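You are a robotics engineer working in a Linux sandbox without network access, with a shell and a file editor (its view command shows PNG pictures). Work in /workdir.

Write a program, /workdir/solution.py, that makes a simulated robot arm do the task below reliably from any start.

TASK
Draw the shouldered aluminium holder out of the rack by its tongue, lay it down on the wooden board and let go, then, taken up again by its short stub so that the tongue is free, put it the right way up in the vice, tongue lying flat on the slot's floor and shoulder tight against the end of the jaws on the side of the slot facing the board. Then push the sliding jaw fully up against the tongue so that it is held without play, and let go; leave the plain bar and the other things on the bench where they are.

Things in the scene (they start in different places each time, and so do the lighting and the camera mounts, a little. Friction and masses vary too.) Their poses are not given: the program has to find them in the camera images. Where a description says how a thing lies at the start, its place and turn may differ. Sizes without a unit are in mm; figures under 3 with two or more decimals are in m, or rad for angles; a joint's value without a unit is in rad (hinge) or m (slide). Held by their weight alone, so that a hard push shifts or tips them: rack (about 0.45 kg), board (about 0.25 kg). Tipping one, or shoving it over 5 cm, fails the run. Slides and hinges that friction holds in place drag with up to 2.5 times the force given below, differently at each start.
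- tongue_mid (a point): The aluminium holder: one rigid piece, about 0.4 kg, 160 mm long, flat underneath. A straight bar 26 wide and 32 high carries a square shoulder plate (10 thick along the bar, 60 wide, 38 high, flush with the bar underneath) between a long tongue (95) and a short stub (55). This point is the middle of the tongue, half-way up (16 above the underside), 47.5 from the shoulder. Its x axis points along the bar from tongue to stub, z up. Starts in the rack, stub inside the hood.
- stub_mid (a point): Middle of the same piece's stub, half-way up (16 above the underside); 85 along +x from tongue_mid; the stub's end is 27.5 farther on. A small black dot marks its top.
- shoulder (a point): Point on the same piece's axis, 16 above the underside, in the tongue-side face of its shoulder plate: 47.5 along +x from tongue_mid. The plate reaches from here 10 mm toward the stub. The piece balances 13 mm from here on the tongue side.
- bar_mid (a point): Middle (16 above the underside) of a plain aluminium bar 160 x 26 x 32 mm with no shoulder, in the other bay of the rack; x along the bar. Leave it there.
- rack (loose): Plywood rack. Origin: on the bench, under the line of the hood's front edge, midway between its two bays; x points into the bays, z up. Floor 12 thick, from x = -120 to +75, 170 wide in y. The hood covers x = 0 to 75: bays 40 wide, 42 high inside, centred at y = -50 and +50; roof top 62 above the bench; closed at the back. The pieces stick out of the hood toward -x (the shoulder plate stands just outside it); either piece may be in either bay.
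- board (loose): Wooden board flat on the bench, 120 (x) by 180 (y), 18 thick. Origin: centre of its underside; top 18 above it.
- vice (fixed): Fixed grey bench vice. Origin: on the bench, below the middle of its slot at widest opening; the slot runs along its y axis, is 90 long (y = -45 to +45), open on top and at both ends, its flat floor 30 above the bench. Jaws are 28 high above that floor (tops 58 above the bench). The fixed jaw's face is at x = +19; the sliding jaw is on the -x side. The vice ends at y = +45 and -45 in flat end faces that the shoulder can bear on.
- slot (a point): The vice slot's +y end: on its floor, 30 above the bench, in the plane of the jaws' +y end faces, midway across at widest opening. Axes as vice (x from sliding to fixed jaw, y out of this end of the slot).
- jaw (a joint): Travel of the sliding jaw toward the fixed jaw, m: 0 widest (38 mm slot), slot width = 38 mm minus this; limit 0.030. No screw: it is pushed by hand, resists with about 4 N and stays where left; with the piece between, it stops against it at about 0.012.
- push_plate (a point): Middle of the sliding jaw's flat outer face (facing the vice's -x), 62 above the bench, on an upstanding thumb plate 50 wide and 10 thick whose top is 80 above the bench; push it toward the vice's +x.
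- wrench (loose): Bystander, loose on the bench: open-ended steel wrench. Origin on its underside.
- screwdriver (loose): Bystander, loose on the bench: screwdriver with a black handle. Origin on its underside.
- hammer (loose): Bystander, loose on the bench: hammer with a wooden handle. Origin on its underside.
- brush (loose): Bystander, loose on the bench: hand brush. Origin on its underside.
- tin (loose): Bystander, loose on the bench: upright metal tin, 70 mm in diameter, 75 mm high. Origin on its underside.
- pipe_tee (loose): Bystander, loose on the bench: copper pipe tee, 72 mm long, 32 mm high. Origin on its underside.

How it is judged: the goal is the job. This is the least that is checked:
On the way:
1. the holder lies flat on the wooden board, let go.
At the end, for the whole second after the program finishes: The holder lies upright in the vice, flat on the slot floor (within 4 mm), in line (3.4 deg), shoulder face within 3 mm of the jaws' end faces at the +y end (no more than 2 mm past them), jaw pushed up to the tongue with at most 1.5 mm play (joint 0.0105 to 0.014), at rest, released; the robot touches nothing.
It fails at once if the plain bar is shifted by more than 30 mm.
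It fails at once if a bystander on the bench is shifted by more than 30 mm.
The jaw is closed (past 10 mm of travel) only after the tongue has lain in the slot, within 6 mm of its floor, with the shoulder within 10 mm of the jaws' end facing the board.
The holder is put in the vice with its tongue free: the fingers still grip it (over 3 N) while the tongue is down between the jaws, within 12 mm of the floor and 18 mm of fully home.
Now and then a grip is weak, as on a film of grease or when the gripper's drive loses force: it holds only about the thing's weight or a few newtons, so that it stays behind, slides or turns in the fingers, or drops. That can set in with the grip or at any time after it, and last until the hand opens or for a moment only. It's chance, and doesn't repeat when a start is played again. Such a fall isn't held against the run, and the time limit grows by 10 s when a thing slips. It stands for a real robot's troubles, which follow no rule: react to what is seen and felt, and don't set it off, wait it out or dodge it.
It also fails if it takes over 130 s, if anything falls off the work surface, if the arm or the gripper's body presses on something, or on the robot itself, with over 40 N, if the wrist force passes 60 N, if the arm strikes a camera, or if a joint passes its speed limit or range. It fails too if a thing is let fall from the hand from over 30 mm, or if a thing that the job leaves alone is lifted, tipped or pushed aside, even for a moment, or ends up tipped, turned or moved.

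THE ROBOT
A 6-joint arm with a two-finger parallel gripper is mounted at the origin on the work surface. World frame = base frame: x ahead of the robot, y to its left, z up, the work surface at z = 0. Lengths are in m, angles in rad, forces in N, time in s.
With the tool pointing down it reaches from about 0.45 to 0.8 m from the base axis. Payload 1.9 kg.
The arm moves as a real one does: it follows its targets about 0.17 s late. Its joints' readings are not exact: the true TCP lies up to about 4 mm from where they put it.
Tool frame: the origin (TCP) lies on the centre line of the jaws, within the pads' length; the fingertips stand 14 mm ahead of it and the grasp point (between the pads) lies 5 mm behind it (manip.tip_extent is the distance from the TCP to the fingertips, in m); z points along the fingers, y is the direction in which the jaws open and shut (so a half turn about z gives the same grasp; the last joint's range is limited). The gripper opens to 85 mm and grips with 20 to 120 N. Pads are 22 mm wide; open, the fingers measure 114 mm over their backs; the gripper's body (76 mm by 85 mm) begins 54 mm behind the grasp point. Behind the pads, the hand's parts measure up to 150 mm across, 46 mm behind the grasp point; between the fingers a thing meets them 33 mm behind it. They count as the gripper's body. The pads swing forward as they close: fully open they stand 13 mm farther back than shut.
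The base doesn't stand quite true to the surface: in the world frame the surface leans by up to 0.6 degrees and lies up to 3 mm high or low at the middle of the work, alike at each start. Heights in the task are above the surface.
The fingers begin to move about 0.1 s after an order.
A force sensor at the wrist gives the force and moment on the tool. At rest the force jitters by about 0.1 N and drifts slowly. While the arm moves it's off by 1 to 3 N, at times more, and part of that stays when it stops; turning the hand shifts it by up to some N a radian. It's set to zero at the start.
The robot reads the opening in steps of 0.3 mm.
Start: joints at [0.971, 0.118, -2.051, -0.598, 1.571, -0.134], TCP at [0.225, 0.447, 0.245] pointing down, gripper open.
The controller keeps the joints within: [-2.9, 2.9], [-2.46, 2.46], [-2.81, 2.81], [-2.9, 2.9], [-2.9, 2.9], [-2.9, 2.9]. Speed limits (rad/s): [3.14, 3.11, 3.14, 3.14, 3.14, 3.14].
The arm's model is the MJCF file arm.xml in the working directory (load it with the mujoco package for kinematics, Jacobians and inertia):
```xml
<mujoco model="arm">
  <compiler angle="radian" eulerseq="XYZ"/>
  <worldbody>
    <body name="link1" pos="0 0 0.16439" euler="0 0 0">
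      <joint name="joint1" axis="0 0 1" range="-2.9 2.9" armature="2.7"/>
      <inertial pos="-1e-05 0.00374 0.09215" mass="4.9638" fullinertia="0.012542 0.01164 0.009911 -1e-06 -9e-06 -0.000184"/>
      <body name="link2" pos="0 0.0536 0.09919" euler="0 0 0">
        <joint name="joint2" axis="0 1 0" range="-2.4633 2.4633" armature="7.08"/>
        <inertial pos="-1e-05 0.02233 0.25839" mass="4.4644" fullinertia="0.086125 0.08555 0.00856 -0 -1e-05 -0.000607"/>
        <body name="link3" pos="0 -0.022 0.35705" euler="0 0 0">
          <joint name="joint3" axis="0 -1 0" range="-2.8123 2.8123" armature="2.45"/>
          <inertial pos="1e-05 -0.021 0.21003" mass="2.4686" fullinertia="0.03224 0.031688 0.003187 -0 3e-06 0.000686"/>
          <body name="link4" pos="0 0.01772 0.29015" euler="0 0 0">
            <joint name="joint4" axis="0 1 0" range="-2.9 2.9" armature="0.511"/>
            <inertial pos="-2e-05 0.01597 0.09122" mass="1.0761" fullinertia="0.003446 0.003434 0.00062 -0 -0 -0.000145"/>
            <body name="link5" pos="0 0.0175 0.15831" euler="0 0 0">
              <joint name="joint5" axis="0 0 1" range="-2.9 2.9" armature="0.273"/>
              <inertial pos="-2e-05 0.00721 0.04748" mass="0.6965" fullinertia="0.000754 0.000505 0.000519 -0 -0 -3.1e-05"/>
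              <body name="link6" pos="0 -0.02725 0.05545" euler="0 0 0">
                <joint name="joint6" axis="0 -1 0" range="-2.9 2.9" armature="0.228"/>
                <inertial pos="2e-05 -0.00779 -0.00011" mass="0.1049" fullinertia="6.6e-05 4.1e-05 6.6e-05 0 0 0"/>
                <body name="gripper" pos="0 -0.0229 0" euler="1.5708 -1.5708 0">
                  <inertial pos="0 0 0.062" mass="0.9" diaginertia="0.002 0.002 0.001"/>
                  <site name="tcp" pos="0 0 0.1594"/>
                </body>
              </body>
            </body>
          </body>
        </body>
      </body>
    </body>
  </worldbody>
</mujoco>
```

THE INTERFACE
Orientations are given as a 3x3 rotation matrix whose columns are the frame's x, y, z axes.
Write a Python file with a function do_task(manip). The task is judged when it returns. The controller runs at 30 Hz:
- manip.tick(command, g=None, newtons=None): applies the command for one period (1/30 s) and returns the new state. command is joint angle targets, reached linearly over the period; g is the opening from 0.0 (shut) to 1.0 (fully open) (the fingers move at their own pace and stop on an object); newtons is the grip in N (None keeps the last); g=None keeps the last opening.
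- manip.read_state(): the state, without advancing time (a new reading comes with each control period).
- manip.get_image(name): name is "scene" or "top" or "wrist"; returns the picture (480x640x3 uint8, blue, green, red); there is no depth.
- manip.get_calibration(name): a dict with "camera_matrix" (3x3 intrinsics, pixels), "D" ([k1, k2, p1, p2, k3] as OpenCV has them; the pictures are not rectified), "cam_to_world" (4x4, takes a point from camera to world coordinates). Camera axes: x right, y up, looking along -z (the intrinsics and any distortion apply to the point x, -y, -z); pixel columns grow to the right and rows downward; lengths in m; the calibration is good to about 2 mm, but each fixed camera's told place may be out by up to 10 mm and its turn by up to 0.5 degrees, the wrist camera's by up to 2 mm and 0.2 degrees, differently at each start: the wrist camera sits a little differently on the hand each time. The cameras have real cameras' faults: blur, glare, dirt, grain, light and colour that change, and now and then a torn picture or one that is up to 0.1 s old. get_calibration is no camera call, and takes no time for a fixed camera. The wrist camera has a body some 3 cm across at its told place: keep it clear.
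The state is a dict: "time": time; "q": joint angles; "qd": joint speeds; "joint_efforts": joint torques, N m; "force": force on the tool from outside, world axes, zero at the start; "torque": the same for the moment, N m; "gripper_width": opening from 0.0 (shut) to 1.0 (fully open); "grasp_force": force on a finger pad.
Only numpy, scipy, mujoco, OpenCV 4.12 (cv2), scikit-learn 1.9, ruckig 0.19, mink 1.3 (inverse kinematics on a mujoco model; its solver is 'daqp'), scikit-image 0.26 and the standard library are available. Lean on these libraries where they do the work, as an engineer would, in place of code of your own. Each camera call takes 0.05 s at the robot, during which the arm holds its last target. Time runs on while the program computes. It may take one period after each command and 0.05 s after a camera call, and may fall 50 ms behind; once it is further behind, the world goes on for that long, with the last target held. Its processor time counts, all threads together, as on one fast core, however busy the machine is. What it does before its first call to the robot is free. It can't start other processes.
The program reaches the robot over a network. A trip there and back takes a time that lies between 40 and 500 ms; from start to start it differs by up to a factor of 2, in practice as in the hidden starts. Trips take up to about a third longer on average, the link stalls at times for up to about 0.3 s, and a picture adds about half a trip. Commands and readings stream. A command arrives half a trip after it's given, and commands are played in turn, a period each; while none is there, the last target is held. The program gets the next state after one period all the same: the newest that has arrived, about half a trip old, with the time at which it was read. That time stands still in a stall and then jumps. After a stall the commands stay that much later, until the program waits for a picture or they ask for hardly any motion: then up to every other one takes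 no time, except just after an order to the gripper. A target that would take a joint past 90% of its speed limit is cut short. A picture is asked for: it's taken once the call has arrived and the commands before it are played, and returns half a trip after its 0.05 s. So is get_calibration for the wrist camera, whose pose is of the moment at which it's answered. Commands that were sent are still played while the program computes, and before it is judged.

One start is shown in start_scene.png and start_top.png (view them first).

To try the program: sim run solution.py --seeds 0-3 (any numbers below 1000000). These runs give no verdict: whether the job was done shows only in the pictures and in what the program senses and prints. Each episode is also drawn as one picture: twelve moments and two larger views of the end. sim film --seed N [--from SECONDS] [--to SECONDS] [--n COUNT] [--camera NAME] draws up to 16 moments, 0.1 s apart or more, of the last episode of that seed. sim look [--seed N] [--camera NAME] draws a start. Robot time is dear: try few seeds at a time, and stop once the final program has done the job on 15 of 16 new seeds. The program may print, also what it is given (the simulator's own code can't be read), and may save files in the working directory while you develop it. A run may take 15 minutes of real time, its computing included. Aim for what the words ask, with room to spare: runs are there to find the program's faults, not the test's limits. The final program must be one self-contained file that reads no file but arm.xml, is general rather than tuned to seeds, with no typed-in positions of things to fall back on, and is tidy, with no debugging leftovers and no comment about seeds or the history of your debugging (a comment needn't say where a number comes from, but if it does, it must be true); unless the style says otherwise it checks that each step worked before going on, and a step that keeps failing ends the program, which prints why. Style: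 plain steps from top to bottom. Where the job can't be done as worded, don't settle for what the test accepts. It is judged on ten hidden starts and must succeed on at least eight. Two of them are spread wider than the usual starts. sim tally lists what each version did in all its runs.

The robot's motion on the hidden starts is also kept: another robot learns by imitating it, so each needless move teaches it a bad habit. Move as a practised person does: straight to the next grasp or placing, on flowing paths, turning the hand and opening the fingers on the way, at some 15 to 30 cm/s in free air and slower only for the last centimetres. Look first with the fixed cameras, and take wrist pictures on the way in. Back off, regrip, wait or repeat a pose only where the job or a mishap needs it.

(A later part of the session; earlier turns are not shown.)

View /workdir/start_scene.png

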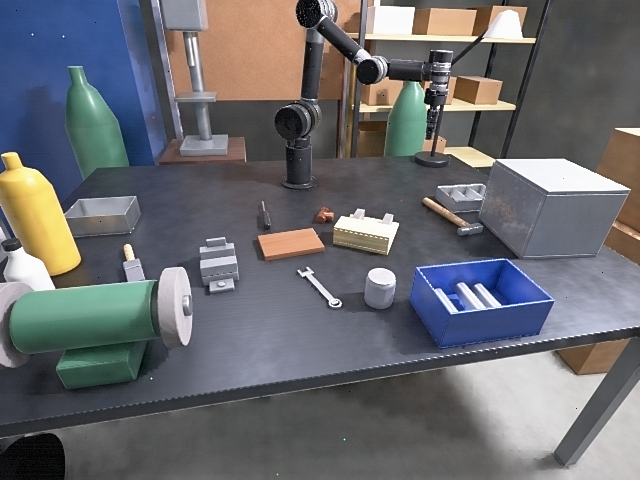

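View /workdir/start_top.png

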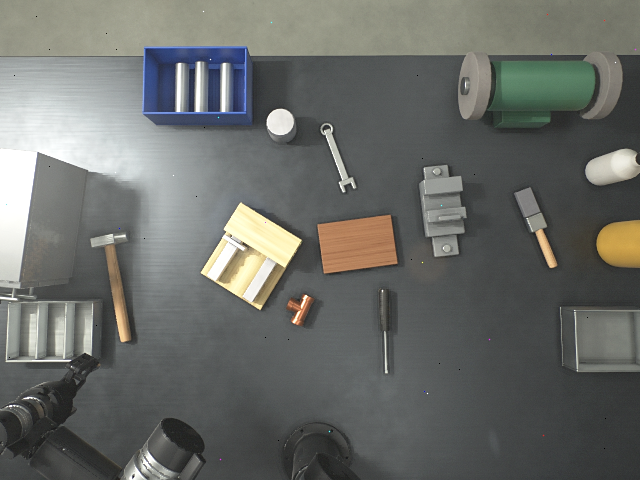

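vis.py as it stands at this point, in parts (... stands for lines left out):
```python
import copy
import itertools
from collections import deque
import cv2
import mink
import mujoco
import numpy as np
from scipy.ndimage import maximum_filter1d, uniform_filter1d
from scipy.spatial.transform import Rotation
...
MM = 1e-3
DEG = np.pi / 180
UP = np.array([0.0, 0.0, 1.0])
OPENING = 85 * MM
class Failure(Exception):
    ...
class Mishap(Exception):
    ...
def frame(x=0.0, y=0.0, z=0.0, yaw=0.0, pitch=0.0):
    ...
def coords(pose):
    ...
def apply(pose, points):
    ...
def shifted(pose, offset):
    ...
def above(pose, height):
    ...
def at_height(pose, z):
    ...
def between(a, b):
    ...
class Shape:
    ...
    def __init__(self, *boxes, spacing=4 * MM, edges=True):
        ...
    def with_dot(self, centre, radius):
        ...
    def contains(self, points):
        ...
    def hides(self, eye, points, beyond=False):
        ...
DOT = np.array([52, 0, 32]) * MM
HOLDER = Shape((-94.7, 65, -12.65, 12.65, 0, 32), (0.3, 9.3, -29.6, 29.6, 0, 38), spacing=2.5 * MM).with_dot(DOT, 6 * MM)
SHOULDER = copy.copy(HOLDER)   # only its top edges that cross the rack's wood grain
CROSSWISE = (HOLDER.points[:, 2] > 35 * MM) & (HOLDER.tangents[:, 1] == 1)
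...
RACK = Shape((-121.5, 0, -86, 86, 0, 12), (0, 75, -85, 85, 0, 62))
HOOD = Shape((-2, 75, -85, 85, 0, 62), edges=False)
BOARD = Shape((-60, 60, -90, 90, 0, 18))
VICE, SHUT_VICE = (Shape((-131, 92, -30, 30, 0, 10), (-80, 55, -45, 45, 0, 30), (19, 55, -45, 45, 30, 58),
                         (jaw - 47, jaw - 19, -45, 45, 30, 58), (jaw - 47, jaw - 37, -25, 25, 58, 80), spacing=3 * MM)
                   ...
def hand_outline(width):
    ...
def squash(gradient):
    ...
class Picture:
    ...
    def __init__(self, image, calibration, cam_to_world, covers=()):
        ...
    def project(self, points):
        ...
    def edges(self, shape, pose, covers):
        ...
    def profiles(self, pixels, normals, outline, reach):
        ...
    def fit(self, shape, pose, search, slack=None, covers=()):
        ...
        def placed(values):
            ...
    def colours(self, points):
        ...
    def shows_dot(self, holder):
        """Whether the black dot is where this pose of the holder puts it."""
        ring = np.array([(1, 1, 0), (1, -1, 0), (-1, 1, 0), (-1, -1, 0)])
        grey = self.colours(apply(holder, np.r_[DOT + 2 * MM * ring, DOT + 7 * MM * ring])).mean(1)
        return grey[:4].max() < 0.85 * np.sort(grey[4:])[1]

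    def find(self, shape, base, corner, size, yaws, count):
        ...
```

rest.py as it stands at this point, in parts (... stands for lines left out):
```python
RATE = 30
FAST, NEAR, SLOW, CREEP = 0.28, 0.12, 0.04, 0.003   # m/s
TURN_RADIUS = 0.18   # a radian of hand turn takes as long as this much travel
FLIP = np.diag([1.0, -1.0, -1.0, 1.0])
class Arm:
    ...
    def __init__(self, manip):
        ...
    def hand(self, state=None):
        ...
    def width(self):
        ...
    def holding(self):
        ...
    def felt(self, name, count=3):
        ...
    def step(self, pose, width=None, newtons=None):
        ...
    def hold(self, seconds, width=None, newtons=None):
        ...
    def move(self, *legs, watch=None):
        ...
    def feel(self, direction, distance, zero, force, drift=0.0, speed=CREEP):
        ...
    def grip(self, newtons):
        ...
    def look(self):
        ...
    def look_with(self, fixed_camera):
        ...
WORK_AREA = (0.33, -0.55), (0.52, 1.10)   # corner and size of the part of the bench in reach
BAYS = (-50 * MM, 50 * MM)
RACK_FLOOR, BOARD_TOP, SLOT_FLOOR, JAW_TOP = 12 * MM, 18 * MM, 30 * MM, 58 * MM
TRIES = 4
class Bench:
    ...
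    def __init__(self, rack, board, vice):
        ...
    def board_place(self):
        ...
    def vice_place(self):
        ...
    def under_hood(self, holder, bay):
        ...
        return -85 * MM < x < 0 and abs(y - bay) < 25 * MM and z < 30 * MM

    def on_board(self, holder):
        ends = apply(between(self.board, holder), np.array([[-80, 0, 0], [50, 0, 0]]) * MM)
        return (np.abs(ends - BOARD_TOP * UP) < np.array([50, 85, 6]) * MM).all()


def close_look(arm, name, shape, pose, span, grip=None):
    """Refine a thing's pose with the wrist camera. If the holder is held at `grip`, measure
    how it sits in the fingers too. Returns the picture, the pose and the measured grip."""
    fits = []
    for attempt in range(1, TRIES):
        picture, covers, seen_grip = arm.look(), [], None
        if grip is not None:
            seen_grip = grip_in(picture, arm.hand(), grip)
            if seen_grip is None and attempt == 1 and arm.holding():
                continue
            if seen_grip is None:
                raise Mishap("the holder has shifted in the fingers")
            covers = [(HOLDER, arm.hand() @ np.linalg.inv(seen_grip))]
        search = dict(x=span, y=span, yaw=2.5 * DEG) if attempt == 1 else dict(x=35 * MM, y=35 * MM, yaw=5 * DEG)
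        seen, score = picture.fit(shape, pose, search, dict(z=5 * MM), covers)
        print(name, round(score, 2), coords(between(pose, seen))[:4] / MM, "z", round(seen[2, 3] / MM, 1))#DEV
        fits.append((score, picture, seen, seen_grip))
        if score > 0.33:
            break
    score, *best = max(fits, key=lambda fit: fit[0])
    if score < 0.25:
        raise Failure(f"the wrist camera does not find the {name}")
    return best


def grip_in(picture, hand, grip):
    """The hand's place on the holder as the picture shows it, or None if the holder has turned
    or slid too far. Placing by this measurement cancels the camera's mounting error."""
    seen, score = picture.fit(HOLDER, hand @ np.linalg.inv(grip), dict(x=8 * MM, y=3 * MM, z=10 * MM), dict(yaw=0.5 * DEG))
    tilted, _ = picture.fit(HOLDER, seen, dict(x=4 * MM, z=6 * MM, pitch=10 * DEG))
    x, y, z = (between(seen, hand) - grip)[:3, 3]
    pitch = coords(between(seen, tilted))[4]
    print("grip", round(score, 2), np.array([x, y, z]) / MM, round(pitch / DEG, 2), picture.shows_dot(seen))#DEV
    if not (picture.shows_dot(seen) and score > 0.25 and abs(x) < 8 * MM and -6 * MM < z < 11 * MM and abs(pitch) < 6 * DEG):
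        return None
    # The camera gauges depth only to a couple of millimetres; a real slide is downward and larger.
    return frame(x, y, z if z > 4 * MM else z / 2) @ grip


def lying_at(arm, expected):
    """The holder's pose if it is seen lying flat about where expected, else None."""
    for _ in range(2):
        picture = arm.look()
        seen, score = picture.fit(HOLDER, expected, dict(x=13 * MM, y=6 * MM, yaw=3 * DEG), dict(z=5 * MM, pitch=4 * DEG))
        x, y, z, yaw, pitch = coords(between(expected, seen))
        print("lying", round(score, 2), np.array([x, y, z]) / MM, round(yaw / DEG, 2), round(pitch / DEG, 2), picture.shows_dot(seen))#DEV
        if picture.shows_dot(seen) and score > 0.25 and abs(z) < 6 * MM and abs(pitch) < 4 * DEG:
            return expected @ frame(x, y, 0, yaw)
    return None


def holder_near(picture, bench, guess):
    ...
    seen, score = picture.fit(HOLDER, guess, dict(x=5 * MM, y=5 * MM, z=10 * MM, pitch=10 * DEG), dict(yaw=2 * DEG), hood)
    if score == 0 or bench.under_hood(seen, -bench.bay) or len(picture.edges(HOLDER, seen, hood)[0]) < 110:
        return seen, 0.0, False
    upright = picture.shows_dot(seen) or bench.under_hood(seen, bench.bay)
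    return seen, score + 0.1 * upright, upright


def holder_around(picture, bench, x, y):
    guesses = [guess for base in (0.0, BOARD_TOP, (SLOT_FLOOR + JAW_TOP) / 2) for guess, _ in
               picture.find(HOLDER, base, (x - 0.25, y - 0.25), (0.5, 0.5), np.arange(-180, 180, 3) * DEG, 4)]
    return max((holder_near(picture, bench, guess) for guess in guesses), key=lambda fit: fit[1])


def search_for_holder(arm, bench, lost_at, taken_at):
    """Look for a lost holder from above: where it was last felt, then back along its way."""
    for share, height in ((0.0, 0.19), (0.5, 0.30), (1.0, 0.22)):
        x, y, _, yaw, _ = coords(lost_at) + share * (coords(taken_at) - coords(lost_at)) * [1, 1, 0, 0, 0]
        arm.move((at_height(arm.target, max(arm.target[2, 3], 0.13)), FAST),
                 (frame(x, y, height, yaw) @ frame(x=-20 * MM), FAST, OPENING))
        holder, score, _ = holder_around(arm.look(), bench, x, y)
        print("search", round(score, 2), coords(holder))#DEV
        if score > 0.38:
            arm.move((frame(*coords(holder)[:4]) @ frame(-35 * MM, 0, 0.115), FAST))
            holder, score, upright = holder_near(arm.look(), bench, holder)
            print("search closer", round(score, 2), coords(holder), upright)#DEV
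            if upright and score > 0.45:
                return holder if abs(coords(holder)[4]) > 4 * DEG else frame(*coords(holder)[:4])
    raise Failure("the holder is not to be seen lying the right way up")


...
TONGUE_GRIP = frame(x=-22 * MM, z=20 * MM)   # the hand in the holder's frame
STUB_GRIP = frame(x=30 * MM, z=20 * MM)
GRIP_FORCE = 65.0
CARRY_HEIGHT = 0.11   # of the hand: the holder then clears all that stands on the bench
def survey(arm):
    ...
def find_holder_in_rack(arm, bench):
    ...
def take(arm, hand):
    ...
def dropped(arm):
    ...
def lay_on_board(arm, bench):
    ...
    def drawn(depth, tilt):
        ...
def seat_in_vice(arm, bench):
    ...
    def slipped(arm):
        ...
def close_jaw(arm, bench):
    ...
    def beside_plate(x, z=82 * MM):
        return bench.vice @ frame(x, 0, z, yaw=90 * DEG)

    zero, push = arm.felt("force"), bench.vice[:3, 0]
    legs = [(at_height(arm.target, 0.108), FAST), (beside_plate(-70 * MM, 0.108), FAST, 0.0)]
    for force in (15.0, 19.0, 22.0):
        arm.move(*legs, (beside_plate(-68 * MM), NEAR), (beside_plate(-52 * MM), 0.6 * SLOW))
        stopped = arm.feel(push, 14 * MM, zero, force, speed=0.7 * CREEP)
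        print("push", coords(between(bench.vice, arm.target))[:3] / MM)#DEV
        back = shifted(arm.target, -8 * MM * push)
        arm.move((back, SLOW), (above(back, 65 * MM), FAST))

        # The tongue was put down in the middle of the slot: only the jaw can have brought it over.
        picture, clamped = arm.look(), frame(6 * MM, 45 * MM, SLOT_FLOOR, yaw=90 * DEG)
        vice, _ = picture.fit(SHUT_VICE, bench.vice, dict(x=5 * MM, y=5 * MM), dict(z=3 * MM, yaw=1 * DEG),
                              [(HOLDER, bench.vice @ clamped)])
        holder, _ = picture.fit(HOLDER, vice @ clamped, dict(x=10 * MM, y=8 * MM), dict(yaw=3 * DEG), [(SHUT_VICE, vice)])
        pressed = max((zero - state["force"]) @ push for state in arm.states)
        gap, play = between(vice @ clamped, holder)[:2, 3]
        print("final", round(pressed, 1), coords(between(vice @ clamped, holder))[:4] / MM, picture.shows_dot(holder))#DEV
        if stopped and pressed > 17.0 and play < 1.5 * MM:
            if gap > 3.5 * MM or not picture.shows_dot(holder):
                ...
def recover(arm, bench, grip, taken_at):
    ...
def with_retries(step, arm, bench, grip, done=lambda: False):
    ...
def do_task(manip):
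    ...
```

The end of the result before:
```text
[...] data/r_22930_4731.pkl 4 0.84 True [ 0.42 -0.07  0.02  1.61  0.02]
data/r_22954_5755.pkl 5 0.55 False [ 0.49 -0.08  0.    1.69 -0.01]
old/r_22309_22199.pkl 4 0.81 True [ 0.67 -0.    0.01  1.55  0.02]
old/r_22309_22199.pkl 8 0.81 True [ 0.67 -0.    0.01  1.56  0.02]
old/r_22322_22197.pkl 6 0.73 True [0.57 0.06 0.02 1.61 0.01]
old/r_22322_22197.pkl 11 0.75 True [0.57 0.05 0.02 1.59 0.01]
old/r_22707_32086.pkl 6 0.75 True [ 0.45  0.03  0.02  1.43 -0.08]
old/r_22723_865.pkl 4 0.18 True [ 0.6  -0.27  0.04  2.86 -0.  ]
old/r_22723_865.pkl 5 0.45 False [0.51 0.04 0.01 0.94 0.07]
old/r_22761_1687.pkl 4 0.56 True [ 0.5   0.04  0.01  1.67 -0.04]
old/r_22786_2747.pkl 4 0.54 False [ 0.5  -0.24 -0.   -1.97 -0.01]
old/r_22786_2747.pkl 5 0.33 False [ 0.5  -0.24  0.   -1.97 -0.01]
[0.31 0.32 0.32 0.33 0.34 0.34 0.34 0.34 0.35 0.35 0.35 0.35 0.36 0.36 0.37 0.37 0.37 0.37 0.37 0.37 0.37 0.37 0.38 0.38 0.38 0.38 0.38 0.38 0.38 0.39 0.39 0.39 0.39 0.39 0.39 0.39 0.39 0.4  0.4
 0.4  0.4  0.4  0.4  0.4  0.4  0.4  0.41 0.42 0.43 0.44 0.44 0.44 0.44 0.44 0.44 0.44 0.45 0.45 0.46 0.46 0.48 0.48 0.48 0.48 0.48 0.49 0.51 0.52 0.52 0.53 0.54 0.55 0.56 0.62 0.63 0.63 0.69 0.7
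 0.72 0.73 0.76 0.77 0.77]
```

```bash
cd /workdir; python - <<'E'
s=open('vis.py').read()
s=s.replace("0.85 * np.sort","0.88 * np.sort")
s='''"""Move the shouldered holder from the rack, by way of the board, into the vice, and clamp it.

Things are found by fitting box models to the edges in a picture: roughly with a fixed camera,
then closely with the wrist camera on the way in. Every contact is finished by feel.
The steps are listed in do_task() at the end.
"""
'''+s
open('vis.py','w').write(s)
s=open('rest.py').read()
i=s.index("def holder_around");j=s.index("def search_for_holder");s=s[:i]+s[j:]
s=s.replace('''        holder, score, _ = holder_around(arm.look(), bench, x, y)
''','''        picture, yaws = arm.look(), yaw + np.arange(-102, 103, 3) * DEG
        guesses = [guess for base in (0.0, BOARD_TOP, (SLOT_FLOOR + JAW_TOP) / 2)
                   for guess, _ in picture.find(HOLDER, base, (x - 0.25, y - 0.25), (0.5, 0.5), yaws, 4)]
        holder, score, _ = max((holder_near(picture, bench, guess) for guess in guesses), key=lambda fit: fit[1])
''')
s=s.replace('''def close_look(''','''def convincing(picture, holder, score):
    """Whether a fit of the holder can be trusted; it takes a better one if glare hides the dot."""
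    return score > (0.25 if picture.shows_dot(holder) else 0.4)


def close_look(''')
s=s.replace('''    if not (picture.shows_dot(seen) and score > 0.25 and abs(x) < 8 * MM and -6 * MM < z < 11 * MM and abs(pitch) < 6 * DEG):''','''    if not (convincing(picture, seen, score) and abs(x) < 8 * MM and -6 * MM < z < 11 * MM and abs(pitch) < 6 * DEG):''')
s=s.replace("if picture.shows_dot(seen) and score > 0.25 and abs(z)","if convincing(picture, seen, score) and abs(z)")
s=s.replace("holder, _ = picture.fit(HOLDER, vice @ clamped","holder, score = picture.fit(HOLDER, vice @ clamped").replace("or not picture.shows_dot(holder):","or not convincing(picture, holder, score):")
s=s.replace('''closed")
            return
''','''closed")
            print(f"Clamped with {pressed:.0f} N; the camera puts the shoulder {gap / MM:.1f} mm from the jaws' end "
                  f"and the tongue {play / MM:.1f} mm from the fixed jaw.")
            return
''')
open('rest.py','w').write(s)
E
cat vis.py rest.py | grep -v '#DEV' > solution.py; cat solution.py; awk 'length>120' solution.py
```

```text
"""Move the shouldered holder from the rack, by way of the board, into the vice, and clamp it.

Things are found by fitting box models to the edges in a picture: roughly with a fixed camera,
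then closely with the wrist camera on the way in. Every contact is finished by feel.
The steps are listed in do_task() at the end.
"""
import copy
import itertools
from collections import deque

import cv2
import mink
import mujoco
import numpy as np
from scipy.ndimage import maximum_filter1d, uniform_filter1d
from scipy.spatial.transform import Rotation

cv2.setNumThreads(1)

MM = 1e-3
DEG = np.pi / 180
UP = np.array([0.0, 0.0, 1.0])
OPENING = 85 * MM


class Failure(Exception):
    """The job cannot go on; the message says why."""


class Mishap(Exception):
    """The holder is not where it should be; the step can be tried again."""


# ---------------------------------------------------------------- frames

def frame(x=0.0, y=0.0, z=0.0, yaw=0.0, pitch=0.0):
    pose = np.eye(4)
    pose[:3, :3] = Rotation.from_euler("ZY", [yaw, pitch]).as_matrix()
    pose[:3, 3] = x, y, z
    return pose


def coords(pose):
    """The inverse of frame(): x, y, z, yaw, pitch."""
    return np.r_[pose[:3, 3], np.arctan2(pose[1, 0], pose[0, 0]), -np.arcsin(pose[2, 0])]


def apply(pose, points):
    return points @ pose[:3, :3].T + pose[:3, 3]


def shifted(pose, offset):
    """The pose moved by an offset in world axes."""
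    return frame(*offset) @ pose


def above(pose, height):
    return shifted(pose, height * UP)


def at_height(pose, z):
    return above(pose, z - pose[2, 3])


def between(a, b):
    """Pose b as seen from pose a."""
    return np.linalg.inv(a) @ b


# ---------------------------------------------------------------- shapes

class Shape:
    """A union of boxes (x0, x1, y0, y1, z0, z1 in mm), with points along its edges."""

    def __init__(self, *boxes, spacing=4 * MM, edges=True):
        self.boxes = np.array(boxes, float).reshape(-1, 3, 2) * MM
        points, tangents = [], []
        for box, axis in itertools.product(self.boxes if edges else [], range(3)):
            u, v = (axis + 1) % 3, (axis + 2) % 3
            count = max(1, round(np.ptp(box[axis]) / spacing))
            for ends in itertools.product(box[u], box[v]):
                line = np.empty((count, 3))
                line[:, axis] = box[axis, 0] + np.ptp(box[axis]) * (np.arange(count) + 0.5) / count
                line[:, [u, v]] = ends
                # At a real edge, one or three of the four quadrants round it are solid.
                solid = sum(self.contains(line + 0.2 * MM * (a * np.eye(3)[u] + b * np.eye(3)[v]))
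                            for a in (-1, 1) for b in (-1, 1))
                points += list(line[solid % 2 == 1])
                tangents += [np.eye(3)[axis]] * int(np.sum(solid % 2 == 1))
        self.points, self.tangents = np.array(points), np.array(tangents)

    def with_dot(self, centre, radius):
        """Add the rim of a round mark on a top face."""
        turns = np.arange(24) * np.pi / 12
        ring = np.c_[np.cos(turns), np.sin(turns), 0 * turns]
        self.points = np.r_[self.points, centre + radius * ring]
        self.tangents = np.r_[self.tangents, np.cross(UP, ring)]
        return self

    def contains(self, points):
        p = points[:, None]
        return ((p > self.boxes[..., 0]) & (p < self.boxes[..., 1])).all(2).any(1)

    def hides(self, eye, points, beyond=False):
        """Which sight lines from the eye meet the shape before (or also beyond) the points."""
        rays = (points - eye)[:, None] + 1e-12
        low = (self.boxes[..., 0] + 0.1 * MM - eye) / rays
        high = (self.boxes[..., 1] - 0.1 * MM - eye) / rays
        enter, leave = np.minimum(low, high).max(2), np.maximum(low, high).min(2)
        return ((enter < leave) & (leave > 0) & ((enter < 1) | beyond)).any(1)


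# Sizes are those that the cameras see: the holder's edges are bevelled, which narrows its faces.
# The holder's origin is on its underside, in the tongue-side face of the shoulder.
DOT = np.array([52, 0, 32]) * MM
HOLDER = Shape((-94.7, 65, -12.65, 12.65, 0, 32), (0.3, 9.3, -29.6, 29.6, 0, 38), spacing=2.5 * MM).with_dot(DOT, 6 * MM)
SHOULDER = copy.copy(HOLDER)   # only its top edges that cross the rack's wood grain
CROSSWISE = (HOLDER.points[:, 2] > 35 * MM) & (HOLDER.tangents[:, 1] == 1)
SHOULDER.points, SHOULDER.tangents = HOLDER.points[CROSSWISE], HOLDER.tangents[CROSSWISE]
RACK = Shape((-121.5, 0, -86, 86, 0, 12), (0, 75, -85, 85, 0, 62))
HOOD = Shape((-2, 75, -85, 85, 0, 62), edges=False)
BOARD = Shape((-60, 60, -90, 90, 0, 18))
VICE, SHUT_VICE = (Shape((-131, 92, -30, 30, 0, 10), (-80, 55, -45, 45, 0, 30), (19, 55, -45, 45, 30, 58),
                         (jaw - 47, jaw - 19, -45, 45, 30, 58), (jaw - 47, jaw - 37, -25, 25, 58, 80), spacing=3 * MM)
                   for jaw in (0, 12))


def hand_outline(width):
    """What the hand covers in the wrist picture, in the hand's frame."""
    half = width / 2 / MM
    back = 13 * (width / OPENING) ** 3
    left = [(-12, 12, half - 1, half + 15, back - 14, 60), (-11, 11, half - 3, half + 45, back + 26, 80),
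            (-18, 18, 0.6 * half + 2, 80, back + 39, 80)]
    right = [(x0, x1, -y1, -y0, z0, z1) for x0, x1, y0, y1, z0, z1 in left]
    return Shape(*left, *right, (-14, 14, -40, 40, 56, 80), edges=False)


# ---------------------------------------------------------------- vision

def squash(gradient):
    """Edge strength on a scale from 0 to 1, so that no single bright edge dominates."""
    gradient = np.maximum(gradient, 0)
    return gradient / (gradient + 8.0)


class Picture:
    """An undistorted picture with its camera's pose, in which shapes are found by their edges."""

    def __init__(self, image, calibration, cam_to_world, covers=()):
        self.matrix = calibration["camera_matrix"]
        self.camera = cam_to_world @ np.diag([1.0, -1.0, -1.0, 1.0])
        self.covers = list(covers)
        image = cv2.undistort(cv2.medianBlur(image, 3), self.matrix, calibration["D"])
        self.image = cv2.GaussianBlur(image.astype(np.float32), (0, 0), 0.9)
        # Glare leaves little room below white, so edges count for more there.
        self.gain = np.clip(110 / (265 - cv2.blur(self.image, (31, 31))), 1, 4)
        self.slopes = [self.gain * cv2.Sobel(self.image, -1, *d, scale=1 / 8) for d in ((1, 0), (0, 1))]

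    def project(self, points):
        p = apply(np.linalg.inv(self.camera), points) @ self.matrix.T
        return p[:, :2] / p[:, 2:]

    def edges(self, shape, pose, covers):
        """The visible edge points: their place on the shape, pixel, normal, and whether they
        lie on the outline (then the normal points outward)."""
        world = apply(pose, shape.points)
        pixels = self.project(world)
        eye = self.camera[:3, 3]
        seen = ((pixels > 6) & (pixels < np.array(self.image.shape[1::-1]) - 6)).all(1)
        for other, place in [(shape, pose), *covers, *self.covers]:
            inverse = np.linalg.inv(place)
            seen &= ~other.hides(apply(inverse, eye), apply(inverse, world))
        points, tangents, pixels = shape.points[seen], shape.tangents[seen], pixels[seen]
        own_eye = apply(np.linalg.inv(pose), eye)
        across = np.cross(tangents, points - own_eye)
        facing = np.linalg.norm(across, axis=1) / np.linalg.norm(points - own_eye, axis=1)
        across *= 0.6 * MM / np.linalg.norm(across, axis=1, keepdims=True)
        ahead, behind = (shape.hides(own_eye, points + s * across, beyond=True) for s in (1, -1))
        across[ahead] *= -1
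        along = self.project(apply(pose, points + MM * tangents)) - pixels
        normals = along[:, ::-1] * [1, -1] / np.linalg.norm(along, axis=1, keepdims=True)
        normals *= np.sign(np.sum(normals * (self.project(apply(pose, points + across)) - pixels), 1))[:, None]
        keep = facing > 0.4
        return points[keep], pixels[keep], normals[keep], (ahead != behind)[keep]

    def profiles(self, pixels, normals, outline, reach):
        """Edge strength along each normal, from -reach to +reach pixels."""
        at = (pixels[:, None] + np.arange(-reach, reach + 1)[:, None] * normals[:, None]).astype(np.float32)
        gx, gy = (cv2.remap(s, at, None, cv2.INTER_LINEAR) for s in self.slopes)
        nx, ny = normals[:, 0, None, None], normals[:, 1, None, None]
        across, along = gx * nx + gy * ny, gx * ny - gy * nx
        strength = np.sqrt(np.mean(across ** 2, 2)) - np.sqrt(np.mean(along ** 2, 2))
        # The things are mostly lighter than what lies behind them, unlike their shadows' edges.
        return strength * np.where(outline[:, None] & (across.mean(2) > 0), 0.4, 1.0)

    def fit(self, shape, pose, search, slack=None, covers=()):
        """Move the shape until its edges lie on the picture's. `search` and `slack` name the
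        coordinates of frame() that may change, and by how much; those in `slack` are left
        alone in the first, widest stage. Returns the pose and a score from 0 to 1."""
        spans = {**search, **(slack or {})}
        names, limits = list(spans), np.array(list(spans.values()))
        change = np.zeros(len(names))

        def placed(values):
            return pose @ frame(**dict(zip(names, values)))

        for stage in ("wide", "narrow", "refine", "refine"):
            points, pixels, normals, outline = self.edges(shape, placed(change), covers)
            if len(points) < 12:
                return pose, 0.0
            # Pixels that each edge point moves along its normal, per unit of each coordinate.
            rates = np.stack([np.sum(normals * (self.project(apply(placed(change + step), points)) - pixels), 1)
                              for step in 1e-4 * np.eye(len(names))], 1) / 1e-4
            weights = np.where(outline, 1.0, 0.6)
            rows, fastest = np.arange(len(points)), np.abs(rates).max(0) + 1e-9
            if stage != "refine":
                ranges = limits * np.isin(names, list(search)) if stage == "wide" else np.minimum(limits, 4 / fastest)
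                grid = np.array(list(itertools.product(*(np.linspace(-span, span, 2 * int(np.ceil(span * rate / 2.1)) + 1)
                                                         for span, rate in zip(ranges, fastest)))))
                reach = int((np.abs(rates) @ ranges).max()) + 2
                table = maximum_filter1d(squash(self.profiles(pixels, normals, outline, reach)), 3)
                change += grid[np.argmax(table[rows, np.rint(grid @ rates.T).astype(int) + reach] @ weights)]
                continue
            table = self.profiles(pixels, normals, outline, 4)
            peak = table[:, 1:-1].argmax(1) + 1
            before, top, after = (table[rows, peak + k] for k in (-1, 0, 1))
            offsets = peak - 4 + 0.5 * (after - before) / np.maximum(2 * top - before - after, 1e-3)
            strength = squash(top) * ((top >= before) & (top >= after))
            step = np.zeros(len(names))
            for _ in range(5):
                near = 1 / (1 + (offsets - rates @ step) ** 2 / 1.3 ** 2)
                weighted = rates.T * (0.5 * weights * strength * near ** 2)
                step = np.linalg.solve(weighted @ rates + np.diag(limits ** -2.0),
                                       weighted @ offsets - change / limits ** 2)
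            change += step
        return placed(change), float(np.average(strength * near, weights=weights))

    def colours(self, points):
        return cv2.remap(self.image, self.project(points)[None].astype(np.float32), None, cv2.INTER_LINEAR)[0]

    def shows_dot(self, holder):
        """Whether the black dot is where this pose of the holder puts it."""
        ring = np.array([(1, 1, 0), (1, -1, 0), (-1, 1, 0), (-1, -1, 0)])
        grey = self.colours(apply(holder, np.r_[DOT + 2 * MM * ring, DOT + 7 * MM * ring])).mean(1)
        return grey[:4].max() < 0.88 * np.sort(grey[4:])[1]

    def find(self, shape, base, corner, size, yaws, count):
        """The likeliest (pose, score) of a shape standing at height `base` anywhere in a
        rectangle. Its upper edges are matched against the picture redrawn as a plan."""
        cell, margin, bins = 3 * MM, 50, 12
        nx, ny = (np.array(size) / cell).astype(int)
        open_above = ~shape.hides(np.array([0, 0, 100.0]), shape.points + 0.2 * MM * UP)
        chosen = np.flatnonzero(open_above & (shape.tangents[:, 2] == 0) & (shape.points[:, 2] > 0))
        chosen = chosen[::len(chosen) // 70 + 1]
        points, tangents = shape.points[chosen], shape.tangents[chosen]
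        layers = {}
        for height in set(points[:, 2]):
            plane = np.array([[0, cell, corner[0] - margin * cell], [cell, 0, corner[1] - margin * cell],
                              [0, 0, base + height], [0, 0, 1]])
            flat, gain = (cv2.warpPerspective(image, self.matrix @ np.linalg.inv(self.camera)[:3] @ plane,
                                              (ny + 2 * margin, nx + 2 * margin), borderMode=cv2.BORDER_REPLICATE,
                                              flags=cv2.INTER_LINEAR | cv2.WARP_INVERSE_MAP)
                          for image in (self.image, self.gain))
            gx, gy = (gain * cv2.Sobel(flat, -1, *d, scale=1 / 8) for d in ((0, 1), (1, 0)))
            xx, xy, yy = (cv2.transform(a * b, np.full((1, 3), 1 / 3)) for a, b in ((gx, gx), (gx, gy), (gy, gy)))
            turns = np.arange(bins, dtype=np.float32) * np.pi / bins
            slopes = [np.sqrt(np.abs(c * c * xx + 2 * c * s * xy + s * s * yy))
                      for c, s in zip(np.cos(turns), np.sin(turns))]
            layers[height] = [squash(slopes[k - bins // 2] - slopes[k]) for k in range(bins)]
        best, best_yaw = np.zeros((nx, ny), np.float32), np.zeros((nx, ny))
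        for yaw in yaws:
            cells = np.rint(apply(frame(yaw=yaw), points)[:, :2] / cell).astype(int) + margin
            directions = np.rint((yaw + np.arctan2(tangents[:, 1], tangents[:, 0])) / np.pi * bins).astype(int) % bins
            total = np.zeros_like(best)
            for (i, j), k, height in zip(cells, directions, points[:, 2]):
                total += layers[height][k][i:i + nx, j:j + ny]
            best_yaw[total > best] = yaw
            best = np.maximum(best, total)
        poses = []
        for _ in range(count):
            i, j = np.unravel_index(best.argmax(), best.shape)
            poses.append(frame(corner[0] + i * cell, corner[1] + j * cell, base, best_yaw[i, j]))
            best[max(i - 6, 0):i + 7, max(j - 6, 0):j + 7] = 0
        return [self.fit(shape, pose, dict(x=6 * MM, y=6 * MM, yaw=3 * DEG)) for pose in poses]


# ---------------------------------------------------------------- the arm

RATE = 30
FAST, NEAR, SLOW, CREEP = 0.28, 0.12, 0.04, 0.003   # m/s
TURN_RADIUS = 0.18   # a radian of hand turn takes as long as this much travel
FLIP = np.diag([1.0, -1.0, -1.0, 1.0])


class Arm:
    """Moves the hand. The hand's frame is the tool frame with z turned upward; the wrist
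< truncated lines 297-438 >
...range(1, TRIES):
        picture, covers, seen_grip = arm.look(), [], None
        if grip is not None:
            seen_grip = grip_in(picture, arm.hand(), grip)
            if seen_grip is None and attempt == 1 and arm.holding():
                continue
            if seen_grip is None:
                raise Mishap("the holder has shifted in the fingers")
            covers = [(HOLDER, arm.hand() @ np.linalg.inv(seen_grip))]
        search = dict(x=span, y=span, yaw=2.5 * DEG) if attempt == 1 else dict(x=35 * MM, y=35 * MM, yaw=5 * DEG)
        seen, score = picture.fit(shape, pose, search, dict(z=5 * MM), covers)
        fits.append((score, picture, seen, seen_grip))
        if score > 0.33:
            break
    score, *best = max(fits, key=lambda fit: fit[0])
    if score < 0.25:
        raise Failure(f"the wrist camera does not find the {name}")
    return best


def grip_in(picture, hand, grip):
    """The hand's place on the holder as the picture shows it, or None if the holder has turned
    or slid too far. Placing by this measurement cancels the camera's mounting error."""
    seen, score = picture.fit(HOLDER, hand @ np.linalg.inv(grip), dict(x=8 * MM, y=3 * MM, z=10 * MM), dict(yaw=0.5 * DEG))
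    tilted, _ = picture.fit(HOLDER, seen, dict(x=4 * MM, z=6 * MM, pitch=10 * DEG))
    x, y, z = (between(seen, hand) - grip)[:3, 3]
    pitch = coords(between(seen, tilted))[4]
    if not (convincing(picture, seen, score) and abs(x) < 8 * MM and -6 * MM < z < 11 * MM and abs(pitch) < 6 * DEG):
        return None
    # The camera gauges depth only to a couple of millimetres; a real slide is downward and larger.
    return frame(x, y, z if z > 4 * MM else z / 2) @ grip


def lying_at(arm, expected):
    """The holder's pose if it is seen lying flat about where expected, else None."""
    for _ in range(2):
        picture = arm.look()
        seen, score = picture.fit(HOLDER, expected, dict(x=13 * MM, y=6 * MM, yaw=3 * DEG), dict(z=5 * MM, pitch=4 * DEG))
        x, y, z, yaw, pitch = coords(between(expected, seen))
        if convincing(picture, seen, score) and abs(z) < 6 * MM and abs(pitch) < 4 * DEG:
            return expected @ frame(x, y, 0, yaw)
    return None


def holder_near(picture, bench, guess):
    """Fit the holder, which may lie tilted, near a guess. The score is zero for the plain bar
    or if too little is in view, and higher if the dot is seen or must be hidden by the hood."""
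    hood = [(HOOD, bench.rack)]
    seen, score = picture.fit(HOLDER, guess, dict(x=5 * MM, y=5 * MM, z=10 * MM, pitch=10 * DEG), dict(yaw=2 * DEG), hood)
    if score == 0 or bench.under_hood(seen, -bench.bay) or len(picture.edges(HOLDER, seen, hood)[0]) < 110:
        return seen, 0.0, False
    upright = picture.shows_dot(seen) or bench.under_hood(seen, bench.bay)
    return seen, score + 0.1 * upright, upright


def search_for_holder(arm, bench, lost_at, taken_at):
    """Look for a lost holder from above: where it was last felt, then back along its way."""
    for share, height in ((0.0, 0.19), (0.5, 0.30), (1.0, 0.22)):
        x, y, _, yaw, _ = coords(lost_at) + share * (coords(taken_at) - coords(lost_at)) * [1, 1, 0, 0, 0]
        arm.move((at_height(arm.target, max(arm.target[2, 3], 0.13)), FAST),
                 (frame(x, y, height, yaw) @ frame(x=-20 * MM), FAST, OPENING))
        picture, yaws = arm.look(), yaw + np.arange(-102, 103, 3) * DEG
        guesses = [guess for base in (0.0, BOARD_TOP, (SLOT_FLOOR + JAW_TOP) / 2)
                   for guess, _ in picture.find(HOLDER, base, (x - 0.25, y - 0.25), (0.5, 0.5), yaws, 4)]
        holder, score, _ = max((holder_near(picture, bench, guess) for guess in guesses), key=lambda fit: fit[1])
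        if score > 0.38:
            arm.move((frame(*coords(holder)[:4]) @ frame(-35 * MM, 0, 0.115), FAST))
            holder, score, upright = holder_near(arm.look(), bench, holder)
            if upright and score > 0.45:
                return holder if abs(coords(holder)[4]) > 4 * DEG else frame(*coords(holder)[:4])
    raise Failure("the holder is not to be seen lying the right way up")


# ---------------------------------------------------------------- the steps

TONGUE_GRIP = frame(x=-22 * MM, z=20 * MM)   # the hand in the holder's frame
STUB_GRIP = frame(x=30 * MM, z=20 * MM)
GRIP_FORCE = 65.0
CARRY_HEIGHT = 0.11   # of the hand: the holder then clears all that stands on the bench


def survey(arm):
    """Find rack, board and vice with the top camera, or with the scene camera if it sees better."""
    views = []
    for camera in ("top", "scene", "top", "scene"):
        picture = arm.look_with(camera)
        fits = [picture.find(shape, 0.0, *WORK_AREA, np.arange(-60, 61, 3) * DEG, 6) for shape in (RACK, BOARD, VICE)]
        apart = [trio for trio in itertools.product(*fits)
                 if all(np.linalg.norm((a - b)[:2, 3]) > 0.13 for (a, _), (b, _) in itertools.combinations(trio, 2))]
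        if apart:
            poses, scores = zip(*max(apart, key=lambda trio: sum(score for _, score in trio)))
            views.append((min(scores), poses))
            if min(scores) > 0.36:
                break
    score, poses = max(views, key=lambda view: view[0], default=(0.0, None))
    if score < 0.22:
        raise Failure("the fixed cameras do not show rack, board and vice")
    return Bench(*poses)


def find_holder_in_rack(arm, bench):
    """Go over the rack and see which piece has the shoulder."""
    arm.move((bench.rack @ frame(-50 * MM, 0, 0.14), FAST))
    for _ in range(TRIES):
        picture, rack, _ = close_look(arm, "rack", RACK, bench.rack, 25 * MM)
        # A fixed camera's error is much the same all over the bench.
        error = (rack - bench.rack)[:3, 3]
        bench.rack, bench.board, bench.vice = rack, shifted(bench.board, error), shifted(bench.vice, error)
        hood = [(HOOD, rack)]
        poses = [picture.fit(HOLDER, rack @ frame(-26 * MM, bay, RACK_FLOOR), dict(x=13 * MM, y=5 * MM, yaw=2 * DEG),
                             covers=hood)[0] for bay in BAYS]
        scores = [picture.fit(SHOULDER, pose, dict(x=1.5 * MM), covers=hood)[1] for pose in poses]
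        best = int(np.argmax(scores))
        if np.ptp(scores) > 0.13:
            bench.holder, bench.bay = poses[best], BAYS[best]
            return
    raise Failure("cannot tell the holder from the plain bar")


def take(arm, hand):
    """Grip the holder, coming from above unless the open fingers already straddle it.
    Returns the wrist's torque from before the grip."""
    if (arm.target - hand)[2, 3] > 20 * MM:
        arm.move((above(hand, 45 * MM), FAST, 48 * MM), (hand, NEAR))
    else:
        arm.move((hand, NEAR, OPENING))
    unloaded = arm.felt("torque", 8)
    arm.grip(GRIP_FORCE)
    if not arm.holding():
        raise Mishap("the fingers did not close on the holder")
    return unloaded


def dropped(arm):
    return not arm.holding() and "the holder has slipped out of the fingers"


def lay_on_board(arm, bench):
    """Draw the holder out of the rack by its tongue, lay it on the board and let go."""
    def drawn(depth, tilt):
        """The hand, with the stub's end this deep in the bay, just off the floor."""
        return bench.rack @ frame(depth, bench.bay, RACK_FLOOR + 4.5 * MM, pitch=tilt) @ frame(x=-65 * MM) @ TONGUE_GRIP

    take(arm, bench.holder @ TONGUE_GRIP)
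    legs = [(above(arm.target, 10 * MM), SLOW)]
    if bench.under_hood(bench.holder, bench.bay):
        # The tongue rises as far as the hood allows, to pass over what lies in front of the rack.
        depth = between(bench.rack, bench.holder)[0, 3] + 65 * MM
        legs = [(drawn(depth, 1 * DEG), SLOW / 2), (drawn(min(depth, 24 * MM), 8 * DEG), 1.5 * SLOW),
                (drawn(-20 * MM, 9 * DEG), NEAR)]
    x, y, _, yaw, _ = coords(legs[-1][0])
    arm.move(*legs, (frame(x, y, CARRY_HEIGHT, yaw), FAST),
             (at_height(bench.board_place() @ TONGUE_GRIP, CARRY_HEIGHT), FAST), watch=dropped)

    _, board, grip = close_look(arm, "board", BOARD, bench.board, 15 * MM, TONGUE_GRIP)
    bench.board, bench.vice = board, shifted(bench.vice, (board - bench.board)[:3, 3])
    zero, hand = arm.felt("force"), bench.board_place() @ grip
    arm.move((above(hand, 14 * MM), FAST), (above(hand, 4 * MM), SLOW), watch=dropped)
    if not arm.feel(-UP, 12 * MM, zero, 3.0):
        raise Mishap("the holder did not touch the board")

    arm.hold(0.5, OPENING)
    bench.holder = lying_at(arm, arm.target @ np.linalg.inv(grip))
    if bench.holder is None or not bench.on_board(bench.holder):
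        raise Mishap("the holder is not lying flat on the board")


def seat_in_vice(arm, bench):
    """Take the holder by its stub, lower it into the slot, slide it home and let go."""
    def slipped(arm):
        moment = (arm.felt("torque", 4) - unloaded) @ start[:3, 1]
        if 7 * MM < (arm.hand() - start)[2, 3] < 14 * MM and moment > -0.06:
            return "the tongue does not come up with the stub"
        return dropped(arm)

    unloaded = take(arm, bench.holder @ STUB_GRIP)
    start = arm.target
    arm.move((above(start, 14 * MM), SLOW), (at_height(start, CARRY_HEIGHT), FAST),
             (bench.vice_place() @ frame(10 * MM, 0, 75 * MM) @ STUB_GRIP, FAST), watch=slipped)

    _, bench.vice, grip = close_look(arm, "vice", VICE, bench.vice, 15 * MM, STUB_GRIP)
    zero, home = arm.felt("force"), bench.vice_place() @ grip
    inward = -home[:3, 0]
    # Coming in on a slant takes up the joints' friction before the slide along the floor.
    arm.move((home @ frame(9 * MM, 0, 40 * MM), FAST), (home @ frame(7.5 * MM, 0, 15 * MM), NEAR),
             (home @ frame(5.5 * MM, 0, 4 * MM), SLOW), watch=dropped)
    if not arm.feel(-UP, 12 * MM, zero, 3.0, drift=0.3 * inward) or (arm.target - home)[2, 3] > 6 * MM:
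        raise Mishap("the tongue did not reach the slot's floor")
    if not arm.feel(inward, 16 * MM, zero, 10.0):
        raise Mishap("the shoulder did not meet the jaws")

    arm.hold(0.4, 60 * MM)
    bench.holder = lying_at(arm, arm.target @ np.linalg.inv(grip))
    if bench.holder is None or between(bench.vice_place(), bench.holder)[0, 3] > 4 * MM:
        raise Mishap("the holder is not home in the vice")


def close_jaw(arm, bench):
    """Push the thumb plate with the back of the shut fingers until the jaw stops on the tongue."""
    def beside_plate(x, z=82 * MM):
        return bench.vice @ frame(x, 0, z, yaw=90 * DEG)

    zero, push = arm.felt("force"), bench.vice[:3, 0]
    legs = [(at_height(arm.target, 0.108), FAST), (beside_plate(-70 * MM, 0.108), FAST, 0.0)]
    for force in (15.0, 19.0, 22.0):
        arm.move(*legs, (beside_plate(-68 * MM), NEAR), (beside_plate(-52 * MM), 0.6 * SLOW))
        stopped = arm.feel(push, 14 * MM, zero, force, speed=0.7 * CREEP)
        back = shifted(arm.target, -8 * MM * push)
        arm.move((back, SLOW), (above(back, 65 * MM), FAST))

        # The tongue was put down in the middle of the slot: only the jaw can have brought it over.
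        picture, clamped = arm.look(), frame(6 * MM, 45 * MM, SLOT_FLOOR, yaw=90 * DEG)
        vice, _ = picture.fit(SHUT_VICE, bench.vice, dict(x=5 * MM, y=5 * MM), dict(z=3 * MM, yaw=1 * DEG),
                              [(HOLDER, bench.vice @ clamped)])
        holder, score = picture.fit(HOLDER, vice @ clamped, dict(x=10 * MM, y=8 * MM), dict(yaw=3 * DEG), [(SHUT_VICE, vice)])
        pressed = max((zero - state["force"]) @ push for state in arm.states)
        gap, play = between(vice @ clamped, holder)[:2, 3]
        if stopped and pressed > 17.0 and play < 1.5 * MM:
            if gap > 3.5 * MM or not convincing(picture, holder, score):
                raise Failure("the holder moved while the jaw was being closed")
            print(f"Clamped with {pressed:.0f} N; the camera puts the shoulder {gap / MM:.1f} mm from the jaws' end "
                  f"and the tongue {play / MM:.1f} mm from the fixed jaw.")
            return
        legs = []
    raise Failure("the jaw does not come up against the tongue")


def recover(arm, bench, grip, taken_at):
    """After a mishap: put the holder down on the board if it is still in the fingers, and find it."""
    gripped = [state for state in arm.states if state["grasp_force"] > 10]
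    lost_at = arm.hand(gripped[-1] if gripped else None) @ np.linalg.inv(grip)
    arm.hold(0.5)
    held = arm.holding()
    if held:
        hand = bench.board_place() @ grip
        if np.linalg.norm((arm.target - hand)[:2, 3]) > 80 * MM:
            # It may hang by one end: come in high, and draw that end out along the board.
            arm.move((at_height(arm.target, 0.15), NEAR), (at_height(hand @ frame(x=-70 * MM), 0.15), FAST),
                     (above(hand @ frame(x=-25 * MM), 80 * MM), NEAR))
        # A crooked holder turns flat in the fingers under less force than ends this descent.
        zero = arm.felt("force", 8)
        arm.move((at_height(hand, min(arm.target[2, 3], hand[2, 3] + 28 * MM)), SLOW))
        arm.feel(-UP, 34 * MM, zero, 21.0, speed=1.5 * CREEP)
        arm.hold(0.5, OPENING)
        lost_at = taken_at = bench.board_place()
        bench.holder = lying_at(arm, lost_at)
    else:
        arm.hold(0.3, np.clip(arm.width() + 15 * MM, 48 * MM, OPENING))
    if not held or bench.holder is None:
        bench.holder = search_for_holder(arm, bench, lost_at, taken_at)


def with_retries(step, arm, bench, grip, done=lambda: False):
    for attempt in range(1, TRIES + 1):
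        taken_at = bench.holder
        try:
            return step(arm, bench)
        except Mishap as mishap:
            if attempt == TRIES:
                raise Failure(f"{mishap}, after {TRIES} tries")
            print(f"Trying again: {mishap}")
        recover(arm, bench, grip, taken_at)
        if done():
            return None


def do_task(manip):
    arm = Arm(manip)
    try:
        bench = survey(arm)
        find_holder_in_rack(arm, bench)
        with_retries(lay_on_board, arm, bench, TONGUE_GRIP, done=lambda: bench.on_board(bench.holder))
        with_retries(seat_in_vice, arm, bench, STUB_GRIP)
        close_jaw(arm, bench)
    except Failure as why:
        print("Stopped:", why)
HOLDER = Shape((-94.7, 65, -12.65, 12.65, 0, 32), (0.3, 9.3, -29.6, 29.6, 0, 38), spacing=2.5 * MM).with_dot(DOT, 6 * MM)
                grid = np.array(list(itertools.product(*(np.linspace(-span, span, 2 * int(np.ceil(span * rate / 2.1)) + 1)
    seen, score = picture.fit(HOLDER, hand @ np.linalg.inv(grip), dict(x=8 * MM, y=3 * MM, z=10 * MM), dict(yaw=0.5 * DEG))
        seen, score = picture.fit(HOLDER, expected, dict(x=13 * MM, y=6 * MM, yaw=3 * DEG), dict(z=5 * MM, pitch=4 * DEG))
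    seen, score = picture.fit(HOLDER, guess, dict(x=5 * MM, y=5 * MM, z=10 * MM, pitch=10 * DEG), dict(yaw=2 * DEG), hood)
        holder, score = picture.fit(HOLDER, vice @ clamped, dict(x=10 * MM, y=8 * MM), dict(yaw=3 * DEG), [(SHUT_VICE, vice)])
```

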